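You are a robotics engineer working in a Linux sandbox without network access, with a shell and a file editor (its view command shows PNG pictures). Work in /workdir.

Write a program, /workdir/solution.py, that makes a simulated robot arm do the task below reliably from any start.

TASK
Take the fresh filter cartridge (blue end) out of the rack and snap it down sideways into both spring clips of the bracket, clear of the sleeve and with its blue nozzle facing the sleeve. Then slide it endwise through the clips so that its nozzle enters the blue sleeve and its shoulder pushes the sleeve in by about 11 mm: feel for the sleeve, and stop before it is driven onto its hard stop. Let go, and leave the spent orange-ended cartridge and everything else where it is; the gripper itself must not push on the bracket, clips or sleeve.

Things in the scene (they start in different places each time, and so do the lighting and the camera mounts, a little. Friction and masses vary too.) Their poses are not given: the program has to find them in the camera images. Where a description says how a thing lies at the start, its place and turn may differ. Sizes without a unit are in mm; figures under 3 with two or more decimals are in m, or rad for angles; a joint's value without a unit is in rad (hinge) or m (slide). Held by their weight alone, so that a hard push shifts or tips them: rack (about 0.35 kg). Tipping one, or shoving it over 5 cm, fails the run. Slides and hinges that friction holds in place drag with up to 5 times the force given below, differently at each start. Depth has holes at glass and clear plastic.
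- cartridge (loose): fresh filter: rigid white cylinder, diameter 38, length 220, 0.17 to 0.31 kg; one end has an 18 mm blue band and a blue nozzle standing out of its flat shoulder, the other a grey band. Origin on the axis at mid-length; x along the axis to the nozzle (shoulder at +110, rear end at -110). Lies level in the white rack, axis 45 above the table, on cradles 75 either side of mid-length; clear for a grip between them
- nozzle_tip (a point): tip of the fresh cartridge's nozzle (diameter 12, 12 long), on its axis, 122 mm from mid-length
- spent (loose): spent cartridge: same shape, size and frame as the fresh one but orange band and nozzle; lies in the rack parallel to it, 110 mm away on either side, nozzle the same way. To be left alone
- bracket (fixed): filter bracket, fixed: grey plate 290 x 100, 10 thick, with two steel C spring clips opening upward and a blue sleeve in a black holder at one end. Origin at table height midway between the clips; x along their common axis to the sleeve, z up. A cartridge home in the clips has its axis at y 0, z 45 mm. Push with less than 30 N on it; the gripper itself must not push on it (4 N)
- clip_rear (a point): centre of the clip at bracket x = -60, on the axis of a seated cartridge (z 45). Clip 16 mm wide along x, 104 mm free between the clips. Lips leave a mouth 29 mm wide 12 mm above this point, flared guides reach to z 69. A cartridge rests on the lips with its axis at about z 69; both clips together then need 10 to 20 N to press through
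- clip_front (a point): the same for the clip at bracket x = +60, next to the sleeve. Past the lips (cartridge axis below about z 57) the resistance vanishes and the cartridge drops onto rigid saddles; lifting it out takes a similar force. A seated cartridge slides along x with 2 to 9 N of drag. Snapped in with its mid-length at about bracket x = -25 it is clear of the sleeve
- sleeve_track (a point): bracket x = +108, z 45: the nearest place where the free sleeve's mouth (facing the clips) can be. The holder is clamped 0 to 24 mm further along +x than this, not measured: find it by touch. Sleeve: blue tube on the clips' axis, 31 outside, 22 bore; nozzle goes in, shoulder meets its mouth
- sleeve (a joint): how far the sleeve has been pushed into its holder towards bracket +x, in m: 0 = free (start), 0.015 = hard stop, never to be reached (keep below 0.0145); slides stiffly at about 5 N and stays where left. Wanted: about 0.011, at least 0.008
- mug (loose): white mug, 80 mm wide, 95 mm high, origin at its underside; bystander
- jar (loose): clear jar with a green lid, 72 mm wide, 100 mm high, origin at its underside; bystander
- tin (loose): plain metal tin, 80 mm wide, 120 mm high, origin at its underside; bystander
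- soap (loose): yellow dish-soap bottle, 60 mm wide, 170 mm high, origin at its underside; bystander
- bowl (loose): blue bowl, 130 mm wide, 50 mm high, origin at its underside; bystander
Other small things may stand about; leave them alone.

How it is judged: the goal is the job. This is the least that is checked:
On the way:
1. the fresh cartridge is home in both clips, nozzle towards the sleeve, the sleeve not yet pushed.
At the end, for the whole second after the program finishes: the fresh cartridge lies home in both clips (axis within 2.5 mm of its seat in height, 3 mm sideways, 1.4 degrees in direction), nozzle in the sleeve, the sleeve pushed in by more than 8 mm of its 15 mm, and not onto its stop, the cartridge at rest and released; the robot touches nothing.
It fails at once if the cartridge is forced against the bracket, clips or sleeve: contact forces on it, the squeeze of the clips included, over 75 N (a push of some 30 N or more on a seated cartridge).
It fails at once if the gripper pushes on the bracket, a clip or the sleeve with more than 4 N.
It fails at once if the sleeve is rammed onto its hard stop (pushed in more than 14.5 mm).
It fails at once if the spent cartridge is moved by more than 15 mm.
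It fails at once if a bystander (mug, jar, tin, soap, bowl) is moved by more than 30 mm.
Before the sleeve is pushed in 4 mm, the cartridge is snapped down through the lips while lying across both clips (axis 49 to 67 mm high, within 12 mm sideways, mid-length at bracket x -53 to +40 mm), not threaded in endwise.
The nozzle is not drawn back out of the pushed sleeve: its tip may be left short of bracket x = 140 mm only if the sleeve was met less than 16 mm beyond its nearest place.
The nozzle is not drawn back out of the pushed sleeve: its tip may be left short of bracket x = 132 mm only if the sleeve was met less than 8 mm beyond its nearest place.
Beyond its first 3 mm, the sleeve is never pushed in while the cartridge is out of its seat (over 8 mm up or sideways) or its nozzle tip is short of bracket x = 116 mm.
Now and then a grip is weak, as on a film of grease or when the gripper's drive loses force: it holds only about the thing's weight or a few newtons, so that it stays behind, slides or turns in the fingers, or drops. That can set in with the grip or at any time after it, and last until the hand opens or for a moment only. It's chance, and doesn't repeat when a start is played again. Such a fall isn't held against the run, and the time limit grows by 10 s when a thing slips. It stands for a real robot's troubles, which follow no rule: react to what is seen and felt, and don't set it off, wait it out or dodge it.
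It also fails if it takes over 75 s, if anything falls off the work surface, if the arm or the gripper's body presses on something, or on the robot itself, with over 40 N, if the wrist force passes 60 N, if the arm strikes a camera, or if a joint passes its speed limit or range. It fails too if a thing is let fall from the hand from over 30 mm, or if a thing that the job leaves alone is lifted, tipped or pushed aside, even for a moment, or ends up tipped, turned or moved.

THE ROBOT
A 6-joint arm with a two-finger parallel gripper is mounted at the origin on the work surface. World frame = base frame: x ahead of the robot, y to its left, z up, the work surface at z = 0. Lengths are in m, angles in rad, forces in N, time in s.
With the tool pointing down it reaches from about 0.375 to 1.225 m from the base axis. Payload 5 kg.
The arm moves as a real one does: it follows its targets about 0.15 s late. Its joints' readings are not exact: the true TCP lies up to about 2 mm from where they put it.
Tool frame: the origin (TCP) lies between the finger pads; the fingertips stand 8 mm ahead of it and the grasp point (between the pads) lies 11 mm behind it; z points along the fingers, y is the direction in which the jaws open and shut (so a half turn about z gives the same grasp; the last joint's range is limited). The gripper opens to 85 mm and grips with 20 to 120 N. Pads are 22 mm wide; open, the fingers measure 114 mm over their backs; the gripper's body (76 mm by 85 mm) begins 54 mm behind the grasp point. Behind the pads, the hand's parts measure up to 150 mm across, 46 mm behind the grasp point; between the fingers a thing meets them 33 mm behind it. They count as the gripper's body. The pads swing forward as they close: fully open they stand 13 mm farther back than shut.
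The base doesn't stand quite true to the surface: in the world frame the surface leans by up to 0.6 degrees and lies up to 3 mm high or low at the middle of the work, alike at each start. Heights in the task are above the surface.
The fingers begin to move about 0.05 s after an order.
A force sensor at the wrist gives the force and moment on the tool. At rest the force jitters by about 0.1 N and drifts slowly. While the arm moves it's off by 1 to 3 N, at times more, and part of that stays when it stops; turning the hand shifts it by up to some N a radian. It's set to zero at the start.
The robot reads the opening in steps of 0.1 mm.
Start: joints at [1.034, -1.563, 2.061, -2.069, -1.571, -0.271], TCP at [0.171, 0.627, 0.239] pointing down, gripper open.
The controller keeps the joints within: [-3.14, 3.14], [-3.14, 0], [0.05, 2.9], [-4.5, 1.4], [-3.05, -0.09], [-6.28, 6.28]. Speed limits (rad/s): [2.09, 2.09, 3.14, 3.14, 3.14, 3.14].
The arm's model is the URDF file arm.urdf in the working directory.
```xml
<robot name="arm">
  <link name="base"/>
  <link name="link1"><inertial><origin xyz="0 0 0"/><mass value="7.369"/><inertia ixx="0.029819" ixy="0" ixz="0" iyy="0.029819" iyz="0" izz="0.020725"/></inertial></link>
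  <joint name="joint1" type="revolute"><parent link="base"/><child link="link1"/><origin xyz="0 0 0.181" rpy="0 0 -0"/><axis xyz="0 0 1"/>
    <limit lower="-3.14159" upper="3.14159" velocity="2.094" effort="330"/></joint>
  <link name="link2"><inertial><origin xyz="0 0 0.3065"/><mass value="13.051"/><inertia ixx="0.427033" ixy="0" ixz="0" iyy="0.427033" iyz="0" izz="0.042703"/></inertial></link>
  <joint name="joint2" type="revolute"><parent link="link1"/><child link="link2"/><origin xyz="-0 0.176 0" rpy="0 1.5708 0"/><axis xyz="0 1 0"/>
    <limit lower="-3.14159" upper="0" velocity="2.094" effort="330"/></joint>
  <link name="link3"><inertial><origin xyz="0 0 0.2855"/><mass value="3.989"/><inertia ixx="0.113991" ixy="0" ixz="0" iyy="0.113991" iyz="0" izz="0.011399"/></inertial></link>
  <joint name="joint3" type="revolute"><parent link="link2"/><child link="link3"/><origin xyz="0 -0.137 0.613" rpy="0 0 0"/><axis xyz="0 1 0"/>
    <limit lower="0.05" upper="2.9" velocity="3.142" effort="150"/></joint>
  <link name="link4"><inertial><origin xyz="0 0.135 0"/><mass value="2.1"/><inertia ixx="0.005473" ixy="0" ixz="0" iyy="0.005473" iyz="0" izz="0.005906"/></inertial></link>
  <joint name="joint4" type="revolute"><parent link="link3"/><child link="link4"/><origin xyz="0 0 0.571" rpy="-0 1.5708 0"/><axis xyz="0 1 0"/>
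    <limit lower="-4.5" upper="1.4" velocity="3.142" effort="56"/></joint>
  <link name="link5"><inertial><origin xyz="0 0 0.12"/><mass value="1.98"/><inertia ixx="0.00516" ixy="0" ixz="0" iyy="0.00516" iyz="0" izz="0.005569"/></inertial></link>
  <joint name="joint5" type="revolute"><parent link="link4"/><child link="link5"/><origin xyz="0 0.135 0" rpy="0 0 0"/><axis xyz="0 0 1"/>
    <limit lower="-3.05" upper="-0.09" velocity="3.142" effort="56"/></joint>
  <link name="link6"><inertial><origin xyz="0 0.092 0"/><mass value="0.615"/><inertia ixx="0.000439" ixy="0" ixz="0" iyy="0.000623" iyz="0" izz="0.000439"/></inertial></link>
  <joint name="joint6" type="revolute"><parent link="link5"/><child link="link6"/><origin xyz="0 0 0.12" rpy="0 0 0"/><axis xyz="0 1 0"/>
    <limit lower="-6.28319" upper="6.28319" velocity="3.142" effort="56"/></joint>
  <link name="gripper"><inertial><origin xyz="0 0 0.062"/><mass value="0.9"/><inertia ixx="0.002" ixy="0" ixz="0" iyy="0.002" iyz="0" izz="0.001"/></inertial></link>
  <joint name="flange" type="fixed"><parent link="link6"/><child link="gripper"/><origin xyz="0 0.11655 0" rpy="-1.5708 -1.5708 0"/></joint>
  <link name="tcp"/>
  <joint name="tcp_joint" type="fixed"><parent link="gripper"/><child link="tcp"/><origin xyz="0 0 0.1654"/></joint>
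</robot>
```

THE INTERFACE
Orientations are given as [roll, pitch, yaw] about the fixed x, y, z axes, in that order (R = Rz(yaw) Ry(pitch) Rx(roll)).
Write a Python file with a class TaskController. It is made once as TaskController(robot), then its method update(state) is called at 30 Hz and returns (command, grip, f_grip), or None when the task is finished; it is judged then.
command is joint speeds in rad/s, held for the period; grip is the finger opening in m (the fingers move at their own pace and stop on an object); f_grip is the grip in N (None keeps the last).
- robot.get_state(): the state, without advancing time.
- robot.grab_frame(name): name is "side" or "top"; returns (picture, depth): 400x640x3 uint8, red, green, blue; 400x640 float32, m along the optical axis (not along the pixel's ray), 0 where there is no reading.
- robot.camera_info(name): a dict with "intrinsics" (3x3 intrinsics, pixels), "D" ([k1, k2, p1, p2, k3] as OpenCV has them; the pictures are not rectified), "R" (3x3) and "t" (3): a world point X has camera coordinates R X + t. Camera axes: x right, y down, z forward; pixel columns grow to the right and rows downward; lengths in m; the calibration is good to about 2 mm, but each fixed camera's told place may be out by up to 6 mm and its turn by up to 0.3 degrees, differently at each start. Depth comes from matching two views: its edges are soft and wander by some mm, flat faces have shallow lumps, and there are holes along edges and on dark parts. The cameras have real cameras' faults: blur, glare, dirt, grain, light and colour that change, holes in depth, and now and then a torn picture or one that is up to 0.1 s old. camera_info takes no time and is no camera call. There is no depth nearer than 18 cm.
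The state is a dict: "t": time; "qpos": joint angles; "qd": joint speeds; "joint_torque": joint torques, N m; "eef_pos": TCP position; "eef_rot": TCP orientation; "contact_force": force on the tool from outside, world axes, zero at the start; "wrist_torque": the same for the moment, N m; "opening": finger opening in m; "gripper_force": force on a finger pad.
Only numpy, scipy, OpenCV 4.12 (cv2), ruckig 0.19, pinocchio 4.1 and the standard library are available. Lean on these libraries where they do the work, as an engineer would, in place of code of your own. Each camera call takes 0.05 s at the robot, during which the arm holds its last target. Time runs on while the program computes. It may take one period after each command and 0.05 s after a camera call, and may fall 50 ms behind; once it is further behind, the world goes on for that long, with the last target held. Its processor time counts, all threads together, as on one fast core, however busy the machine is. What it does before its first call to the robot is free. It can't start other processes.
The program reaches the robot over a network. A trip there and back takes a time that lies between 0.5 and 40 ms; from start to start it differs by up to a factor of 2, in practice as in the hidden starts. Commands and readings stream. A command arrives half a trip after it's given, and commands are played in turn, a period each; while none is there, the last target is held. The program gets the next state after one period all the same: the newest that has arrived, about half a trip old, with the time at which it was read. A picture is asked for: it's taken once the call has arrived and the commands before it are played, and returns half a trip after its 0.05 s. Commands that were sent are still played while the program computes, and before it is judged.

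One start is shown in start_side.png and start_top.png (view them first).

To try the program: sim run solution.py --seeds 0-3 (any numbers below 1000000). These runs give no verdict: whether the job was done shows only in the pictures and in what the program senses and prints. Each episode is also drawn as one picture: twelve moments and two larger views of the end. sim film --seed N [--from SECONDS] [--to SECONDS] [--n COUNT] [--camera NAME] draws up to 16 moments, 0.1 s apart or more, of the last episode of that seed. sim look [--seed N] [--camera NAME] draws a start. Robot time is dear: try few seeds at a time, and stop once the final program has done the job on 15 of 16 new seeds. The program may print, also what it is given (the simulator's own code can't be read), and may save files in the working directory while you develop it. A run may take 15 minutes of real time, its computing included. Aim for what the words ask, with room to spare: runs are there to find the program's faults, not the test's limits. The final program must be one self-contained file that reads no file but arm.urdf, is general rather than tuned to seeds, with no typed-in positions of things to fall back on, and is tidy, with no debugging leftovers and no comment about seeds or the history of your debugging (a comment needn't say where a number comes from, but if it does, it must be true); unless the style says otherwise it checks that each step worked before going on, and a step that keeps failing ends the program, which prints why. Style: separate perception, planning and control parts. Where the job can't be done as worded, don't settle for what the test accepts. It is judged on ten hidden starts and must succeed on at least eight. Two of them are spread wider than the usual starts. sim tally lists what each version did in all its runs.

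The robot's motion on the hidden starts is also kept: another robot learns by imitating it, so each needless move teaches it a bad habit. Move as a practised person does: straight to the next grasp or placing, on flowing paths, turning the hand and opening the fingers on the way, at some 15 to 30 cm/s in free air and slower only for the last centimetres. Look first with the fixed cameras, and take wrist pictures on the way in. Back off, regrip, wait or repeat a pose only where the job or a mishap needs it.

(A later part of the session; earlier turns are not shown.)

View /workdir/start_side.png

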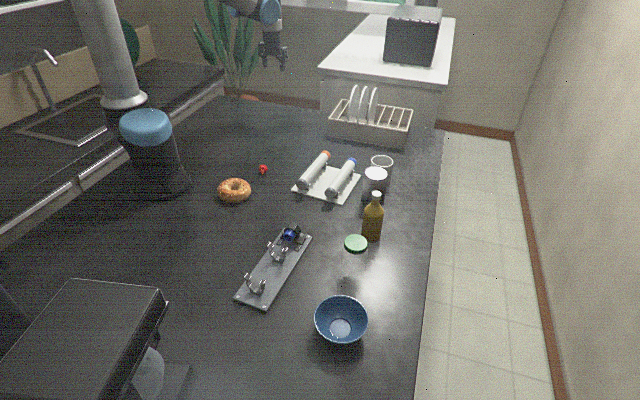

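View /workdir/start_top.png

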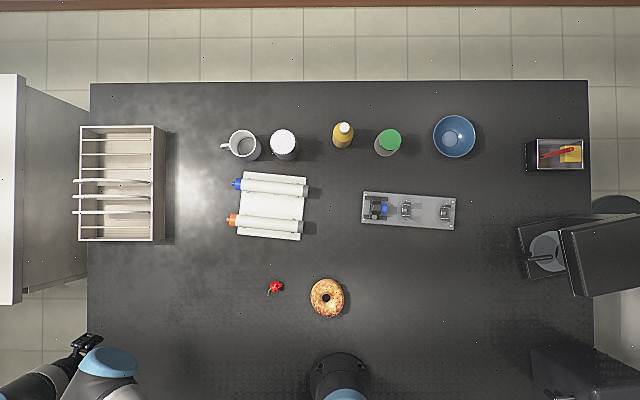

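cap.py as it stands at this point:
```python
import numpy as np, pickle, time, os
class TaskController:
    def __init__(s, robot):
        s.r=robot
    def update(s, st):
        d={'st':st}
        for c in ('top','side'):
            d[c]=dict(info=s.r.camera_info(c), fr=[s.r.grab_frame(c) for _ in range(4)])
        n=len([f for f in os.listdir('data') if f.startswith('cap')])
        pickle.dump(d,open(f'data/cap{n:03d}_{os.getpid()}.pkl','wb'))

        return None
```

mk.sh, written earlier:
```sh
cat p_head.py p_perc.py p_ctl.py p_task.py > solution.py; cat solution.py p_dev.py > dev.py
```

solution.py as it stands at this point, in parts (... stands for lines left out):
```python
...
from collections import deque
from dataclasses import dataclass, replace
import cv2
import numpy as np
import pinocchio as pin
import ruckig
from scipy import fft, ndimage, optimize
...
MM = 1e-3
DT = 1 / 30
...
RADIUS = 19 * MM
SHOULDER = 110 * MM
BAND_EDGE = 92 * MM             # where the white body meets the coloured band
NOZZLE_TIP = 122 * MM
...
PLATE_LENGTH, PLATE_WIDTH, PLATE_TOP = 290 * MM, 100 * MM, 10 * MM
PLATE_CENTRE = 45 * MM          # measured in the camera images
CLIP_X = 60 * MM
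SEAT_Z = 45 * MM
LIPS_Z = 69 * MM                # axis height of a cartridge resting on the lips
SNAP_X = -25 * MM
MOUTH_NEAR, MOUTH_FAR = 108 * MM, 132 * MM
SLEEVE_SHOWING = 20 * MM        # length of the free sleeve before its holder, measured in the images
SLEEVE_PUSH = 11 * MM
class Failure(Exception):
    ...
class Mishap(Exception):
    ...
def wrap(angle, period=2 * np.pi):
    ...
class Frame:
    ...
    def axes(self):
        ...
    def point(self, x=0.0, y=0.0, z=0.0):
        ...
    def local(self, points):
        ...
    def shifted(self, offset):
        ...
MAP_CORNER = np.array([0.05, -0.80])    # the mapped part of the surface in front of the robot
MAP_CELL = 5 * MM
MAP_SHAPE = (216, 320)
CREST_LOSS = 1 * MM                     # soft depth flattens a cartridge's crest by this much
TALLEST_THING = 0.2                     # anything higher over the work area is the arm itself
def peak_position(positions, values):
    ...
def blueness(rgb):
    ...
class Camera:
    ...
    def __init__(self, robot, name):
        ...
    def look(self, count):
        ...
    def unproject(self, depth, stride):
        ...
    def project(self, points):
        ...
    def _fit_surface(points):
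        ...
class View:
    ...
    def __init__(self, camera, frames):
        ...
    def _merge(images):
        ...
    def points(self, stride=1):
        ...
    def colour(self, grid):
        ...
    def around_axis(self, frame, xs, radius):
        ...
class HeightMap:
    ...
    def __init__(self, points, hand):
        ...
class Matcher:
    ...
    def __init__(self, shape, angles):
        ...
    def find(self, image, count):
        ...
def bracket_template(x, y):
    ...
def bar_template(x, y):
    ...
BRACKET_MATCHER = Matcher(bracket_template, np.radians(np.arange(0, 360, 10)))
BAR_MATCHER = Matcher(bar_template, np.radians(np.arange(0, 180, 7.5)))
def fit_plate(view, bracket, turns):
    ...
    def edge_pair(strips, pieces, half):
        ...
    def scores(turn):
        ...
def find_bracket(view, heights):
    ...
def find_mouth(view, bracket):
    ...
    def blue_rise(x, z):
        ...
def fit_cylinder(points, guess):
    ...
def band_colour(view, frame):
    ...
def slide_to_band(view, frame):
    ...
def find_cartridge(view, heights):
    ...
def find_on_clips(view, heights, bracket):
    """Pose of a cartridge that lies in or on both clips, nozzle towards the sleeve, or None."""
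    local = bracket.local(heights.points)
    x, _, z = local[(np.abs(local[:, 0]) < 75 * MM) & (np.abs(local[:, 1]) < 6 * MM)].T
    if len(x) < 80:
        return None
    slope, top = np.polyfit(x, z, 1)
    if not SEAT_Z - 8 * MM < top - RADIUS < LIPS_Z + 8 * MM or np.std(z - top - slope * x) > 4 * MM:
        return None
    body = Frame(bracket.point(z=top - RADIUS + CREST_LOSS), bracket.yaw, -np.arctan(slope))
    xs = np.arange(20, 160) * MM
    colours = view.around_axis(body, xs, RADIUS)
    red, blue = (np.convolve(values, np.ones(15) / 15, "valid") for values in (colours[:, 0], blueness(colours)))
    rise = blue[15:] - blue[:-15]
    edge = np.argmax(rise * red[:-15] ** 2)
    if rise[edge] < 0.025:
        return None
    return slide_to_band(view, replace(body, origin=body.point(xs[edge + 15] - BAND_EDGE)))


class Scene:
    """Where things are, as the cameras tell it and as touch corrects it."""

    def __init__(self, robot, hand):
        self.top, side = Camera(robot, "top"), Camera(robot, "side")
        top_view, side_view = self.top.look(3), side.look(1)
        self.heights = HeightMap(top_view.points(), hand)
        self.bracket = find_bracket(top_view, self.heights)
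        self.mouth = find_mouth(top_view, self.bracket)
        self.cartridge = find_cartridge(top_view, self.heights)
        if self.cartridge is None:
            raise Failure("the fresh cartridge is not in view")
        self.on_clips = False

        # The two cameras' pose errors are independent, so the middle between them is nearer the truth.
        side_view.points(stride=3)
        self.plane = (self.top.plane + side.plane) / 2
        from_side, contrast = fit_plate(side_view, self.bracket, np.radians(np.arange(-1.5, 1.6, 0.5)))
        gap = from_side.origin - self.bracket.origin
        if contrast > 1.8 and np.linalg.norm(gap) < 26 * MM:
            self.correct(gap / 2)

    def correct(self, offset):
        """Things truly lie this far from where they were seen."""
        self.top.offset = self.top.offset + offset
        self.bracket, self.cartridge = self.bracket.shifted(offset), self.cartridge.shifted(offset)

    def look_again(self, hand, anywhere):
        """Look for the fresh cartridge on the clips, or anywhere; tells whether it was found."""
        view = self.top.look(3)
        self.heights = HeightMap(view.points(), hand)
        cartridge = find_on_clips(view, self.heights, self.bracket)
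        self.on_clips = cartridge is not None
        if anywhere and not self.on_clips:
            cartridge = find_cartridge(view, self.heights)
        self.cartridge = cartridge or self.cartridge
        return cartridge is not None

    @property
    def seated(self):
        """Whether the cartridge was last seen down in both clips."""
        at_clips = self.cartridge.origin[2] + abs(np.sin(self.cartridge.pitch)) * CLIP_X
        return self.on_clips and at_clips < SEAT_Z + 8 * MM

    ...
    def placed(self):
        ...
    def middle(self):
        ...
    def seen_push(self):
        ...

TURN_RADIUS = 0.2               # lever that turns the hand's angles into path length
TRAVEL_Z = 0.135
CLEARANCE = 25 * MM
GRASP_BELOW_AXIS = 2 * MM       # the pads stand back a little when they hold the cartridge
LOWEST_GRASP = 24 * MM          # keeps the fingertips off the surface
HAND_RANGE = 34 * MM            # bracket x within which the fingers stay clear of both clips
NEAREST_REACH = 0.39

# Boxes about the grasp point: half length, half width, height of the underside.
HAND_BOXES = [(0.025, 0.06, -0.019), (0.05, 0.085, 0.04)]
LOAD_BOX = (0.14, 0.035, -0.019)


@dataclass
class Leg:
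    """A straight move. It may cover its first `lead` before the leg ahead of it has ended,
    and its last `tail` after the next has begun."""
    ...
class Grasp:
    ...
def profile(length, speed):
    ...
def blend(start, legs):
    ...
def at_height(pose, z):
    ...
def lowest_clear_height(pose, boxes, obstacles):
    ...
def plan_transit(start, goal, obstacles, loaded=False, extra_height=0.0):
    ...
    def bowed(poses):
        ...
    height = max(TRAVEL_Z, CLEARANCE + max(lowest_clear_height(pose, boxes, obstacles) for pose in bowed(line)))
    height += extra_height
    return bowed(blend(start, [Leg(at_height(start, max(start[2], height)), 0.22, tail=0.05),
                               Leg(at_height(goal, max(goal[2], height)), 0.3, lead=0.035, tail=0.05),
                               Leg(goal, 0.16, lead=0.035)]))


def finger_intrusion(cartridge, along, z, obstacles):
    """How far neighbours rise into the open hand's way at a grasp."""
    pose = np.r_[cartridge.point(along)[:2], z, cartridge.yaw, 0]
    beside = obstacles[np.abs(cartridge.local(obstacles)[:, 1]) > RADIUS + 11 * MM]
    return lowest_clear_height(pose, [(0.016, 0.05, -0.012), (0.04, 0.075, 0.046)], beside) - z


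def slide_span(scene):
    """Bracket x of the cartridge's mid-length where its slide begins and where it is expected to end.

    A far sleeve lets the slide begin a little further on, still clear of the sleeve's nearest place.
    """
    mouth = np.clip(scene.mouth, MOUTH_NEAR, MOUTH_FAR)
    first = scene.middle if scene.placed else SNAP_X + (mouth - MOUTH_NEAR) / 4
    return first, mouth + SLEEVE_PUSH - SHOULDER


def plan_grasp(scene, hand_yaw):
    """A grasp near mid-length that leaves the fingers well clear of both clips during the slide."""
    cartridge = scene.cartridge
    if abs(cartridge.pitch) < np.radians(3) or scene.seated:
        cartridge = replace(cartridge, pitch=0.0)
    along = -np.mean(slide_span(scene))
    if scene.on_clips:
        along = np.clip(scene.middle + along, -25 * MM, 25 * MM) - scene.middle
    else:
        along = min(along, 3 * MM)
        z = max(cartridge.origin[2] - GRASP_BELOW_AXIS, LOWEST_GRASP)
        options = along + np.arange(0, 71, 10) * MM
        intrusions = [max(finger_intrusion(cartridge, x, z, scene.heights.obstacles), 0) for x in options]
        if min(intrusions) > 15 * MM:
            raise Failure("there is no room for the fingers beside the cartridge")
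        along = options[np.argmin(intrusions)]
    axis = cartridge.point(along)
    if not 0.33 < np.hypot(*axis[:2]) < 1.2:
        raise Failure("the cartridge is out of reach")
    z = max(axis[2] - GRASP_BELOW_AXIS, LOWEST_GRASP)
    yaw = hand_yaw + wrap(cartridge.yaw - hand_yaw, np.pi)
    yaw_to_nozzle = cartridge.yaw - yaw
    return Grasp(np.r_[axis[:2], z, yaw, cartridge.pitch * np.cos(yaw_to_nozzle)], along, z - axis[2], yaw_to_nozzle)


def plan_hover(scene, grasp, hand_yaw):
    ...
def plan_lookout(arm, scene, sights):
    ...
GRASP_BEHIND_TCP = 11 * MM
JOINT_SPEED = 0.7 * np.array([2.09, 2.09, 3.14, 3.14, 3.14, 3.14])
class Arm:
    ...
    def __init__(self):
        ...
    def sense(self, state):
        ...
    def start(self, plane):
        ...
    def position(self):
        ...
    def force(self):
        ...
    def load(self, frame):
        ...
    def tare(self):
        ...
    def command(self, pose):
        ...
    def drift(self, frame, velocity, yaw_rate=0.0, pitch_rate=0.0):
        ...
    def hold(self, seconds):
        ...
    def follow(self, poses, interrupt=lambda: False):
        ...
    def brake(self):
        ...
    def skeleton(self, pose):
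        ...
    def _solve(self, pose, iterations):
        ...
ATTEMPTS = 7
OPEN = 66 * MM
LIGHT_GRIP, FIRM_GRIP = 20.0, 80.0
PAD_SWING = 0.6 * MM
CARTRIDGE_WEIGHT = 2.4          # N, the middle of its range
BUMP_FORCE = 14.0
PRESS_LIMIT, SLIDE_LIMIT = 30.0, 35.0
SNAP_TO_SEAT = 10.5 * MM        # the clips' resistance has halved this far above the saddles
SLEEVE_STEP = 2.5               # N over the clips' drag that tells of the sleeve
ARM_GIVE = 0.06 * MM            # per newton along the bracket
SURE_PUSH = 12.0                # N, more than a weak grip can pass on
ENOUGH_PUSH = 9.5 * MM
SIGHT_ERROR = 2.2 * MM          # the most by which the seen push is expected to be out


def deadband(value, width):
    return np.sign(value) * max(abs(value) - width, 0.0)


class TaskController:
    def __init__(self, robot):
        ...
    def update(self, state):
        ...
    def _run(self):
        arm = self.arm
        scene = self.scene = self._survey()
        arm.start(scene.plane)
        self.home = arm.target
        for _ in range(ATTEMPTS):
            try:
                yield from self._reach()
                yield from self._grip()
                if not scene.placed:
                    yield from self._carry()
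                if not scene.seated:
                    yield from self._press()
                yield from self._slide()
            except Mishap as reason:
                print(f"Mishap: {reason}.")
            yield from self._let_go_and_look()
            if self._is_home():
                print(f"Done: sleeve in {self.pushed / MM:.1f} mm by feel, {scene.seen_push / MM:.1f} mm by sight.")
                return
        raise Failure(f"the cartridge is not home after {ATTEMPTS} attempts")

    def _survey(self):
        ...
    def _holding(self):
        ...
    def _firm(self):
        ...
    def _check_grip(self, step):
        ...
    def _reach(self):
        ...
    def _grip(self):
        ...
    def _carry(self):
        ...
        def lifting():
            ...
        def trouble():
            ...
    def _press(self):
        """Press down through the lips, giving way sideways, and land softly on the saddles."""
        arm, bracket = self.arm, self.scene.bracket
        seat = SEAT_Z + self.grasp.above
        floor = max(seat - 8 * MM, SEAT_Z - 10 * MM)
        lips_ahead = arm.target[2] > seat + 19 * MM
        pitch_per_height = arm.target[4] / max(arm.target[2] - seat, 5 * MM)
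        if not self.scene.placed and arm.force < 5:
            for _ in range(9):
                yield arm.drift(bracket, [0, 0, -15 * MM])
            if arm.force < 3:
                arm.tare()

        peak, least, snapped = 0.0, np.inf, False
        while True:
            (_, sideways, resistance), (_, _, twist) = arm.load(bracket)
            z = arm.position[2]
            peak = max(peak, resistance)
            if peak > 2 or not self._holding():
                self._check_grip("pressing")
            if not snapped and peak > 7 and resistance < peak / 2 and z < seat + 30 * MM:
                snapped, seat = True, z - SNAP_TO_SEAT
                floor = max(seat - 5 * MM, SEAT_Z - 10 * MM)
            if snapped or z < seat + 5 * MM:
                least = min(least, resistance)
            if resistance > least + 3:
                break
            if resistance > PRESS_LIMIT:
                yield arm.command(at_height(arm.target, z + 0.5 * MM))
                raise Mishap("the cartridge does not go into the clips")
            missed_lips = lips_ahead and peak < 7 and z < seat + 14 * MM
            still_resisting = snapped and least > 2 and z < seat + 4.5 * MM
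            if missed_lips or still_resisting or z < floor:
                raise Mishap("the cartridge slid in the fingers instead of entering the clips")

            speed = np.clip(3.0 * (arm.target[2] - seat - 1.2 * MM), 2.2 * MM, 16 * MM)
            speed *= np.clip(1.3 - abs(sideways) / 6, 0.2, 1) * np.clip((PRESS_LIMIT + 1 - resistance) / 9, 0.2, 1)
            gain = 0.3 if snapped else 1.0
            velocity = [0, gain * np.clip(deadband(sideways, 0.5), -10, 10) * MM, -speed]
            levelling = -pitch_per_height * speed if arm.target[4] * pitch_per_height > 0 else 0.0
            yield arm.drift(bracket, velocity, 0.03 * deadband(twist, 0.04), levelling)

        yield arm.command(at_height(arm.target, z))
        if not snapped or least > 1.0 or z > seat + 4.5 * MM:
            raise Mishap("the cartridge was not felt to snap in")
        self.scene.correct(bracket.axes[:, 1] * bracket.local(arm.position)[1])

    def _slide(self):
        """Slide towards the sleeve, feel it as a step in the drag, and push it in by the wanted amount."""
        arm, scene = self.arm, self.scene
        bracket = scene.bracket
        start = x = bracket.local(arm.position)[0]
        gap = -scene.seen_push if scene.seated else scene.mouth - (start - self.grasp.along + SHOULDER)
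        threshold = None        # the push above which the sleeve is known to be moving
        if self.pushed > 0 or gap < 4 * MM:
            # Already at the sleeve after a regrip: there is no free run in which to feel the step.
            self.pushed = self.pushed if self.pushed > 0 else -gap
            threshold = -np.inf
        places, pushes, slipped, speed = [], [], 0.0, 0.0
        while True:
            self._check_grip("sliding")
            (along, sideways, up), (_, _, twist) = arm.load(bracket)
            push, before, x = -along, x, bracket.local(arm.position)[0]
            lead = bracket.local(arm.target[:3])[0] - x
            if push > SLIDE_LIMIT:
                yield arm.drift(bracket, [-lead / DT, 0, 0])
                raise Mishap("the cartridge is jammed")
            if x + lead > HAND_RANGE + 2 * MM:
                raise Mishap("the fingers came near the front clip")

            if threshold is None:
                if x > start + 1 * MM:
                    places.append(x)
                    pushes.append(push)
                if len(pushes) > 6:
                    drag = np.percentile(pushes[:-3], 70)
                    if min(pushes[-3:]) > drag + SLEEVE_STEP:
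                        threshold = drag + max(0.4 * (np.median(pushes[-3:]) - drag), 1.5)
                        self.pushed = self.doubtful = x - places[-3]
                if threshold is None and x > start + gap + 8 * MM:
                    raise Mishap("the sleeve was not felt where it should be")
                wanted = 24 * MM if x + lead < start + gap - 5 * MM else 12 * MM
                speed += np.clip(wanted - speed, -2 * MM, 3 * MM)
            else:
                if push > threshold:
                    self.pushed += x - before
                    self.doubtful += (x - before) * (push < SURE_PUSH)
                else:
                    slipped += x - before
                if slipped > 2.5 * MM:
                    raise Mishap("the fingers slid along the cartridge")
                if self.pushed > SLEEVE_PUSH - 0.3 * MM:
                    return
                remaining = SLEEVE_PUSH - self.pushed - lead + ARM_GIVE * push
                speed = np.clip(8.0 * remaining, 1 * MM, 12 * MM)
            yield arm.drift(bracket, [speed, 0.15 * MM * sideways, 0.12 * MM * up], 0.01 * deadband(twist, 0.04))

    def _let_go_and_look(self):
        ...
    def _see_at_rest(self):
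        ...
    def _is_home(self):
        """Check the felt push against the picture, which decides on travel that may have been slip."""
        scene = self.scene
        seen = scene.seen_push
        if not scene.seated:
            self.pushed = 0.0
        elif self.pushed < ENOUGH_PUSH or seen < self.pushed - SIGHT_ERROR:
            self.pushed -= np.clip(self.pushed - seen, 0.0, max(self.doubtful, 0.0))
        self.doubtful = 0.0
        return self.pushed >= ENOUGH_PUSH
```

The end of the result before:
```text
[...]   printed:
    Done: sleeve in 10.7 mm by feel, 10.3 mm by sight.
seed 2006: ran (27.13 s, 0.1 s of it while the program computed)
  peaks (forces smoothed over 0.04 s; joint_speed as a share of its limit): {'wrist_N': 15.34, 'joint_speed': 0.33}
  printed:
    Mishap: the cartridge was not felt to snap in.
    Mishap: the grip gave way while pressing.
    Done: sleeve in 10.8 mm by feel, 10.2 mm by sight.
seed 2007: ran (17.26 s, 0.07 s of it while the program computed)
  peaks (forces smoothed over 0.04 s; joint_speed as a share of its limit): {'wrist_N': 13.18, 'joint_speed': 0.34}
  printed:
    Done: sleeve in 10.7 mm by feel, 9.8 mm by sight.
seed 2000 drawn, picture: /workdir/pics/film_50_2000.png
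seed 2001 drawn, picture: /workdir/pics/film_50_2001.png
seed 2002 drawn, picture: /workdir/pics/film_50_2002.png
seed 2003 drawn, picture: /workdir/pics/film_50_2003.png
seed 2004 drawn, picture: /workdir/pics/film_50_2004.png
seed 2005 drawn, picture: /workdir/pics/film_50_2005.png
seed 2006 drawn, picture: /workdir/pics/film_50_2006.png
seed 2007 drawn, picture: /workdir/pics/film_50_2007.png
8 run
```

```bash
cd /workdir; sim run solution.py --seeds 2008-2015 | grep -v drawn; sim film --seed 2006 --from 7 --to 22 --n 16
```

View /workdir/pics/film_50_2006.png

```text
seed 2008: ran (17.52 s, 0.08 s of it while the program computed)
  peaks (forces smoothed over 0.04 s; joint_speed as a share of its limit): {'wrist_N': 15.72, 'joint_speed': 0.32}
  printed:
    Done: sleeve in 10.7 mm by feel, 10.3 mm by sight.
seed 2009: ran (50.06 s, 0.09 s of it while the program computed)
  peaks (forces smoothed over 0.04 s; joint_speed as a share of its limit): {'wrist_N': 41.06, 'joint_speed': 0.39}
  printed:
    Mishap: the cartridge does not go into the clips.
    Mishap: the cartridge does not go into the clips.
    Mishap: the cartridge does not go into the clips.
    Mishap: the cartridge does not go into the clips.
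    Mishap: the cartridge does not go into the clips.
    Mishap: the cartridge does not go into the clips.
    Mishap: the cartridge does not go into the clips.
    Stopped: the cartridge is not home after 7 attempts.
seed 2010: ran (18.58 s, 0.08 s of it while the program computed)
  peaks (forces smoothed over 0.04 s; joint_speed as a share of its limit): {'wrist_N': 17.21, 'joint_speed': 0.31}
  printed:
    Done: sleeve in 10.7 mm by feel, 8.8 mm by sight.
seed 2011: ran (17.66 s, 0.09 s of it while the program computed)
  peaks (forces smoothed over 0.04 s; joint_speed as a share of its limit): {'wrist_N': 13.91, 'joint_speed': 0.35}
  printed:
    Done: sleeve in 10.7 mm by feel, 10.6 mm by sight.
seed 2012: ran (17.38 s, 0.07 s of it while the program computed)
  peaks (forces smoothed over 0.04 s; joint_speed as a share of its limit): {'wrist_N': 16.22, 'joint_speed': 0.42}
  printed:
    Done: sleeve in 10.8 mm by feel, 10.2 mm by sight.
seed 2013: ran (17.25 s, 0.09 s of it while the program computed)
  peaks (forces smoothed over 0.04 s; joint_speed as a share of its limit): {'wrist_N': 17.23, 'joint_speed': 0.3}
  printed:
    Done: sleeve in 10.7 mm by feel, 11.2 mm by sight.
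seed 2014: ran (18.73 s, 0.08 s of it while the program computed)
  peaks (forces smoothed over 0.04 s; joint_speed as a share of its limit): {'wrist_N': 16.08, 'joint_speed': 0.32}
  printed:
    Done: sleeve in 10.8 mm by feel, 10.6 mm by sight.
seed 2015: ran (17.67 s, 0.08 s of it while the program computed)
  peaks (forces smoothed over 0.04 s; joint_speed as a share of its limit): {'wrist_N': 16.43, 'joint_speed': 0.32}
  printed:
    Done: sleeve in 10.7 mm by feel, 11.0 mm by sight.
8 run
picture: /workdir/pics/part_1_2006.png
```

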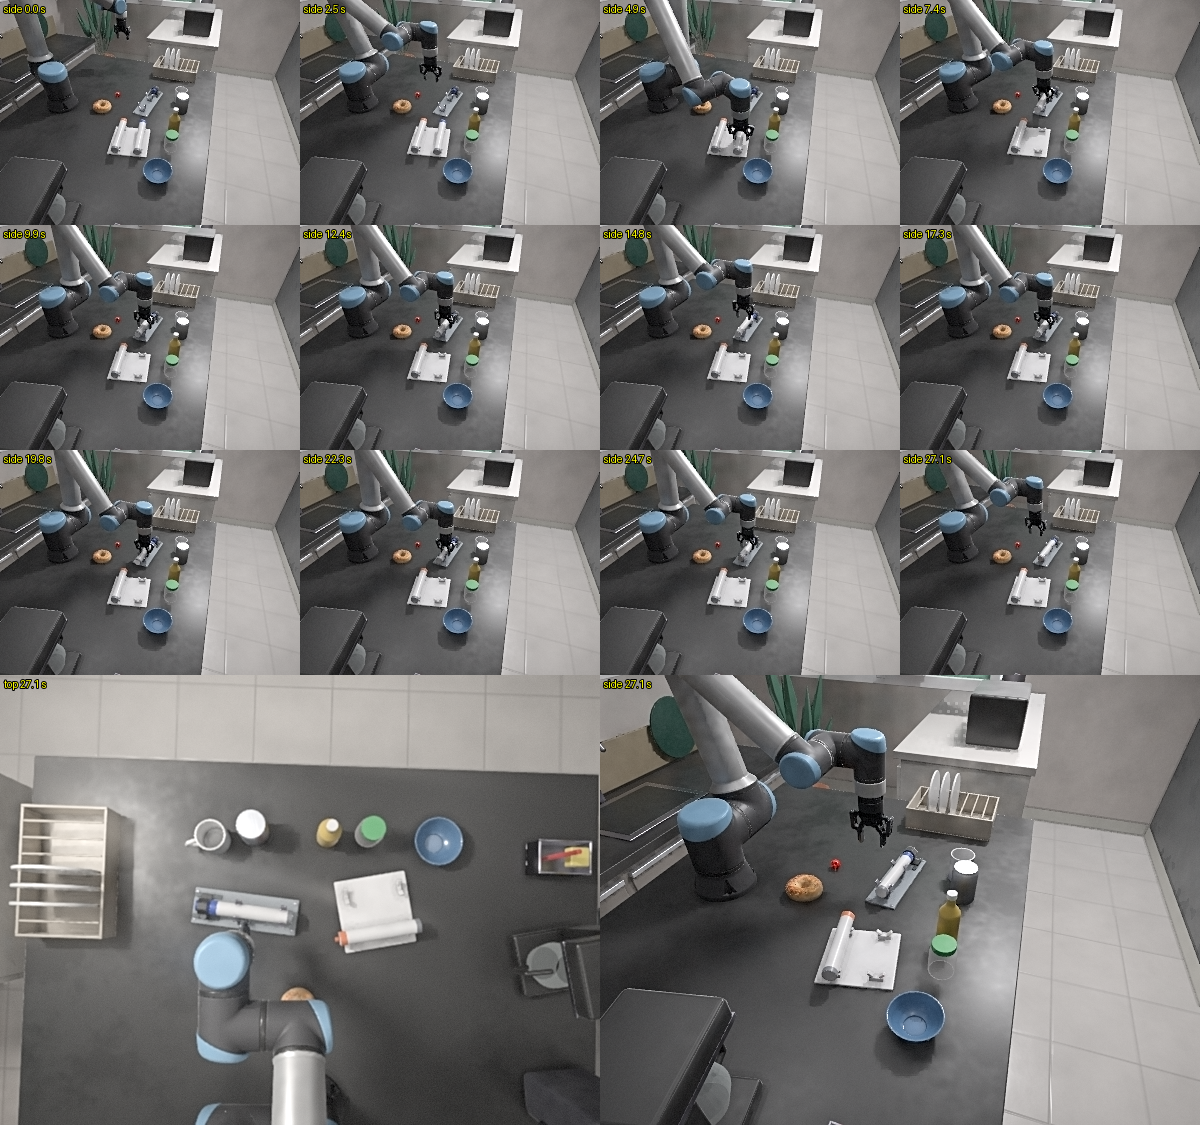

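View /workdir/pics/film_58_2009.png

```bash
cd /workdir; ls pics | grep 2009; sim film --seed 2009 --from 3 --to 14 --n 16
```

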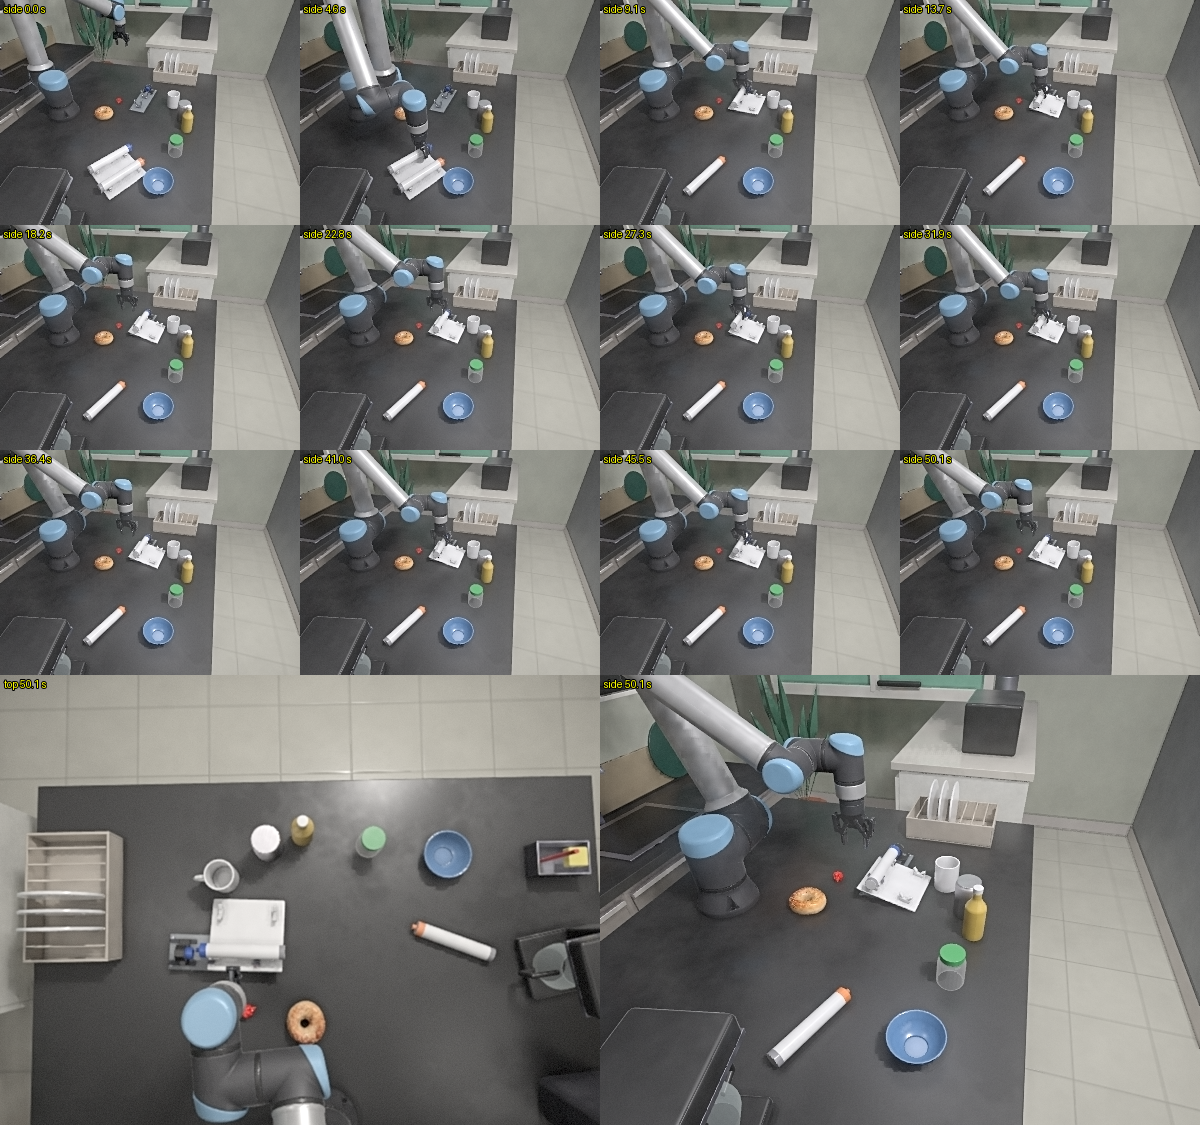

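```text
film_58_2009.png
picture: /workdir/pics/part_2_2009.png
```

```bash
cd /workdir; sim run cap.py --seeds 2009 | tail -1; cat > t5.py <<'E'
exec(open('t3.py').read().split('ims=[]')[0])
for f in sorted(glob.glob('data/cap*')):
    r=Rb(f);sc=Scene(r,np.array([.17,.63,.25]));c=replace(sc.cartridge,pitch=0.)
    I=np.array([finger_intrusion(c,x*MM,c.origin[2]-.002,sc.heights.obstacles) for x in range(0,71,10)])*1e3
    L=c.local(sc.heights.obstacles);k=(abs(L[:,0])<.1)&(abs(L[:,1])<.06)&(L[:,2]>-.014)
    print(f[8:11],I,'own half-width %.0f'%(abs(L[k,1]).max()*1e3),'along %.0f'%(plan_grasp(sc,1.3).along*1e3))
E
python3 t5.py
```

```text
1 run
000 [-19.3 -19.3 -19.5 -18.5 -18.5 -18.5 -18.9 -19.3] own half-width 24 along -2
001 [-14.9 -14.9 -14.9 -15.4 -16.  -16.  -19.3 -19.9] own half-width 23 along -3
002 [ -9.9 -12.8 -15.3 -19.6 -19.6 -19.6 -19.4 -19.4] own half-width 28 along -1
003 [-15.8 -13.  -13.  -13.  -18.9 -19.3 -19.1 -17.6] own half-width 26 along 3
004 [-21.  -21.2 -19.7 -19.7 -19.7 -19.9 -19.2 -19.2] own half-width 24 along 1
005 [-17.6 -17.6 -19.9 -20.9 -19.2 -17.6 -17.5 -17.5] own half-width 23 along -6
006 [-19.1 -20.5 -21.4 -19.3 -19.3 -19.3 -19.3 -19.3] own half-width 25 along 3
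007 [-14.3  -9.5  -9.5  -9.5 -13.7 -13.7 -14.9 -14.9] own half-width 24 along -4
008 [-20.  -17.4 -16.5 -16.1 -16.1 -16.1 -16.1 -17.6] own half-width 26 along 3
009 [-16.1 -16.1 -16.8 -17.9 -19.6 -19.2 -16.3 -16.3] own half-width 24 along 3
010 [-19.  -18.8 -17.9 -17.9 -17.9 -18.6 -19.5 -17.6] own half-width 23 along 2
011 [-3.4 -3.4 -3.4 -6.3 -6.3 -6.3 -7.7 -6.7] own half-width 31 along 3
012 [-18.5 -18.  -17.6 -17.6 -17.6 -18.4 -15.5 -15.5] own half-width 24 along 3
013 [-13.8 -20.3 -19.1 -19.  -19.  -18.  -16.2 -16.2] own half-width 26 along 2
014 [-17.4 -17.4 -17.4 -17.4 -17.5 -18.4 -18.6 -17.9] own half-width 26 along -1
015 [-18.6 -19.  -19.  -19.7 -18.8 -18.8 -18.1 -18.1] own half-width 23 along 3
016 [-18.4 -17.9 -14.  -14.  -14.  -16.5 -18.6 -18.1] own half-width 27 along -2
017 [-10.4 -10.4 -15.3 -18.8 -14.6 -14.3 -14.3 -14. ] own half-width 27 along 3
018 [-18.7 -18.7 -18.7 -17.7 -17.5 -17.  -17.  -17. ] own half-width 24 along 3
019 [-18.4 -18.6 -18.6 -18.4 -16.8 -16.8 -16.8 -11.3] own half-width 26 along -4
020 [-19.7 -19.7 -19.7 -19.8 -19.8 -19.7 -19.7 -19.7] own half-width 24 along -5
021 [-18.1 -18.1 -18.9 -16.7 -16.7 -16.7 -17.2 -16. ] own half-width 25 along -4
022 [-15.8 -15.8 -15.7 -15.7 -15.7 -16.4  -8.6  -8.6] own half-width 27 along 3
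023 [-17.4 -17.4 -19.4 -19.4 -20.  -20.3 -21.2 -20.9] own half-width 23 along -5
024 [-16.8 -16.8 -16.8 -17.  -17.  -17.  -19.9 -20.8] own half-width 24 along 2
025 [-20.5 -20.5 -20.5 -19.4 -18.3 -16.1 -15.4 -10.9] own half-width 26 along -3
026 [ -8.5  -9.9 -11.6 -11.6 -12.3  -8.4  -8.4  -8.4] own half-width 30 along -1
027 [-17.2 -17.5 -18.2 -18.2 -17.6 -17.6 -17.6 -17.6] own half-width 25 along 3
028 [ 14.3  14.3  10.3  10.3  10.3   5.  -13.9 -10. ] own half-width 32 along 63
```

```bash
cd /workdir; python3 - <<'E'
def rep(s,a,b):
    assert a in s,a
    return s.replace(a,b)
s=open('p_head.py').read()
s=rep(s,"def wrap(",'''class Jam(Mishap):
    """The cartridge met more resistance than the job allows."""


def wrap(''')
open('p_head.py','w').write(s)
s=open('p_perc.py').read()
s=rep(s,"        self.on_clips = False\n","        self.on_clips = False\n        self.rack_place = self.cartridge\n")
s=rep(s,'''        self.bracket, self.cartridge = self.bracket.shifted(offset), self.cartridge.shifted(offset)
''','''        self.bracket, self.cartridge = self.bracket.shifted(offset), self.cartridge.shifted(offset)
        self.rack_place = self.rack_place.shifted(offset)
''')
s=rep(s,'''    @property
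    def seated''','''    @property
    def in_rack(self):
        """Whether the cartridge was last seen on its cradles."""
        return (np.abs(self.rack_place.local(self.cartridge.origin)) < np.array([40, 15, 10]) * MM).all()

    @property
    def seated''')
open('p_perc.py','w').write(s)
s=open('p_ctl.py').read()
a=s.index("def finger_intrusion");b=s.index("def slide_span")
s=s[:a]+'''def free_grip_place(cartridge, preferred, obstacles):
    """The nearest x towards the nozzle at which a fallen cartridge's neighbours leave room for the open hand."""
    beside = obstacles[np.abs(cartridge.local(obstacles)[:, 1]) > RADIUS + SOFT_EDGE]
    places = np.arange(preferred, 72 * MM, 10 * MM)
    intrusions = [lowest_clear_height(np.r_[axis, cartridge.yaw, 0], GRASP_BOXES, beside) - grasp_height(axis)
                  for axis in cartridge.point(places)]
    if min(intrusions) > 15 * MM:
        raise Failure("there is no room for the fingers beside the cartridge")
    return places[np.argmin(np.maximum(intrusions, 5 * MM))]


def grasp_height(axis):
    return max(axis[2] - GRASP_BELOW_AXIS, LOWEST_GRASP)


'''+s[b:]
a=s.index("        z = max(cartridge.origin[2] - GRASP");b=s.index("    axis = cartridge.point(along)")
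s=s[:a]+'''        if not scene.in_rack:
            along = free_grip_place(cartridge, along, scene.heights.obstacles)
'''+s[b:]
s=rep(s,"    z = max(axis[2] - GRASP_BELOW_AXIS, LOWEST_GRASP)\n","    z = grasp_height(axis)\n")
s=rep(s,"NEAREST_REACH = 0.39\n","NEAREST_REACH = 0.39\nSOFT_EDGE = 16 * MM             # depth smears a thing's outline by up to this much\n")
s=rep(s,"LOAD_BOX =","GRASP_BOXES = [(0.016, 0.05, -0.012), (0.04, 0.075, 0.046)]     # the same without a margin\nLOAD_BOX =")
open('p_ctl.py','w').write(s)
s=open('p_task.py').read()
s=rep(s,'Mishap("the cartridge does not go','Jam("the cartridge does not go')
s=rep(s,'Mishap("the cartridge is jammed")','Jam("the cartridge does not slide")')
s=rep(s,"        for _ in range(ATTEMPTS):","        jams = 0\n        for _ in range(ATTEMPTS):")
s=rep(s,'''                print(f"Mishap: {reason}.")
''','''                print(f"Mishap: {reason}.")
                jams += isinstance(reason, Jam)
''')
s=rep(s,'''by sight.")
                return
''','''by sight.")
                return
            if jams == 2:
                raise Failure("the cartridge has jammed twice")
''')
s=rep(s,"SIGHT_ERROR = 2.2 * MM          # the most by which the seen push is expected to be out","SIGHT_ERROR = 1.2 * MM          # how far the seen push may fall short of the true one")
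a=s.index("        scene = self.scene\n        seen = scene.seen_push")
s=s[:a]+'''        if self.scene.seated:
            self.pushed -= np.clip(self.pushed - self.scene.seen_push - SIGHT_ERROR, 0.0, max(self.doubtful, 0.0))
        else:
            self.pushed = 0.0
        self.doubtful = 0.0
        return self.pushed >= ENOUGH_PUSH
'''
s=s.replace('{self.pushed / MM:.1f} mm by feel, {scene.seen_push / MM:.1f} mm by sight.','{self.pushed / MM:.1f} mm; the picture shows {scene.seen_push / MM:.1f} mm.')
open('p_task.py','w').write(s)
E
sh mk.sh; awk 'length>120' solution.py; python3 t3.py | cut -c1-42 | paste - - - -
. ./f.sh; f fa "ph=='carry' and np.hypot(*(a.position-s.grasp.pose[:3])[:2])>.06" 0.35 0.043 False
sim run fa.py --seeds 9;sim run fa.py --seeds 14; sim run dev.py --seeds 2009
```

```text
000 off [1.7 0.6] m123 al-2 z43 H142/135 (	001 off [-0.2 -3.7] m125 al-3 z43 H140/135	002 off [-2.8 -3. ] m122 al-1 z44 H141/135	003 off [ 2.4 -4.8] m117 al3 z42 H148/135 
004 off [ 0.2 -1.2] m119 al1 z43 H146/135 	005 off [ 0.5 -2.1] m130 al-6 z43 H141/135	006 off [2.8 0.7] m115 al3 z43 H140/135 ('	007 off [0.1 0.1] m127 al-4 z42 H144/135 (
008 off [-1.6 -5.3] m113 al3 z43 H141/135 	009 off [-0.8  4.7] m109 al3 z42 H145/135 	010 off [-0.9 -1.5] m118 al2 z42 H144/135 	011 off [-3.2 -4.1] m109 al3 z42 H147/135 
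012 off [2.3 0.2] m116 al3 z42 H144/135 ('	013 off [-2.5  3.9] m117 al2 z43 H140/135 	014 off [-3.9 -5.8] m122 al-1 z42 H142/135	015 off [-1.2 -5. ] m116 al3 z43 H140/135 
016 off [ 8.4 -6.3] m124 al-2 z43 H143/135	017 off [ 2.9 -0.4] m114 al3 z42 H140/135 	018 off [0.6 6.6] m111 al3 z42 H145/135 ('	019 off [3.5 1.2] m127 al-4 z44 H144/135 (
020 off [ 2.1 -9. ] m129 al-5 z43 H140/135	021 off [-3.9 -5.2] m127 al-4 z43 H141/135	022 off [3.6 2.7] m109 al3 z41 H143/135 ('	023 off [ 1.4 -6.3] m128 al-5 z42 H143/135
024 off [ 3.9 -7.8] m117 al2 z43 H140/135 	025 off [ 2.5 -2.6] m125 al-3 z43 H140/135	026 off [ 6.9 -2.8] m122 al-1 z42 H144/135	027 off [1.3 1.1] m114 al3 z43 H140/135 ('
028 off [ 6.3 -8.3] m116 al3 z43 H140/135 			
seed 9: ran (13.77 s, 0.13 s of it while the program computed)
  peaks (forces smoothed over 0.04 s; joint_speed as a share of its limit): {'wrist_N': 3.37, 'joint_speed': 0.41}
  printed:
      FAULT at 5.5417
    Mishap: the cartridge slipped out of the hand.
      look t=12.2 on_clips False z 18.8 pitch 0.3 felt 0.0 seen 323.7 mouth 123.5
    Stopped: the cartridge is out of reach.
      log 4628
seed 9 drawn, picture: /workdir/pics/film_60_9.png
1 run
seed 14: ran (31.7 s, 0.08 s of it while the program computed)
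  peaks (forces smoothed over 0.04 s; joint_speed as a share of its limit): {'wrist_N': 15.86, 'joint_speed': 0.25}
  printed:
      FAULT at 5.8083
    Mishap: the cartridge slipped out of the hand.
      look t=9.8 on_clips False z 25.7 pitch -3.4 felt 0.0 seen 252.4 mouth 123.3
    Mishap: the sleeve was not felt where it should be.
      look t=23.6 on_clips True z 44.2 pitch -0.8 felt 0.0 seen -8.4 mouth 123.3
      look t=30.2 on_clips True z 44.1 pitch 0.1 felt 10.7 seen 10.7 mouth 123.3
    Done: sleeve in 10.7 mm; the picture shows 10.7 mm.
      log 5933 gripshift 409.1 press Fz 16.5/-4.1 Fy 3.3 dy 0.3 dyaw 0.46 seat 43.7 | land 2.4 push 14.8 Fy 3.3 x -22.2..10.4
seed 14 drawn, picture: /workdir/pics/film_61_14.png
1 run
seed 2009: ran (18.45 s, 0.09 s of it while the program computed)
  peaks (forces smoothed over 0.04 s; joint_speed as a share of its limit): {'wrist_N': 16.35, 'joint_speed': 0.41}
  printed:
      look t=17.0 on_clips True z 45.3 pitch -0.3 felt 10.8 seen 10.7 mouth 115.6
    Done: sleeve in 10.8 mm; the picture shows 10.7 mm.
      log 4596 gripshift 2.5 press Fz 17.1/-3.6 Fy 4.1 dy 0.5 dyaw -0.25 seat 43.0 | land 5.8 push 16.7 Fy 2.7 x -18.8..17.1
seed 2009 drawn, picture: /workdir/pics/film_62_2009.png
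1 run
```

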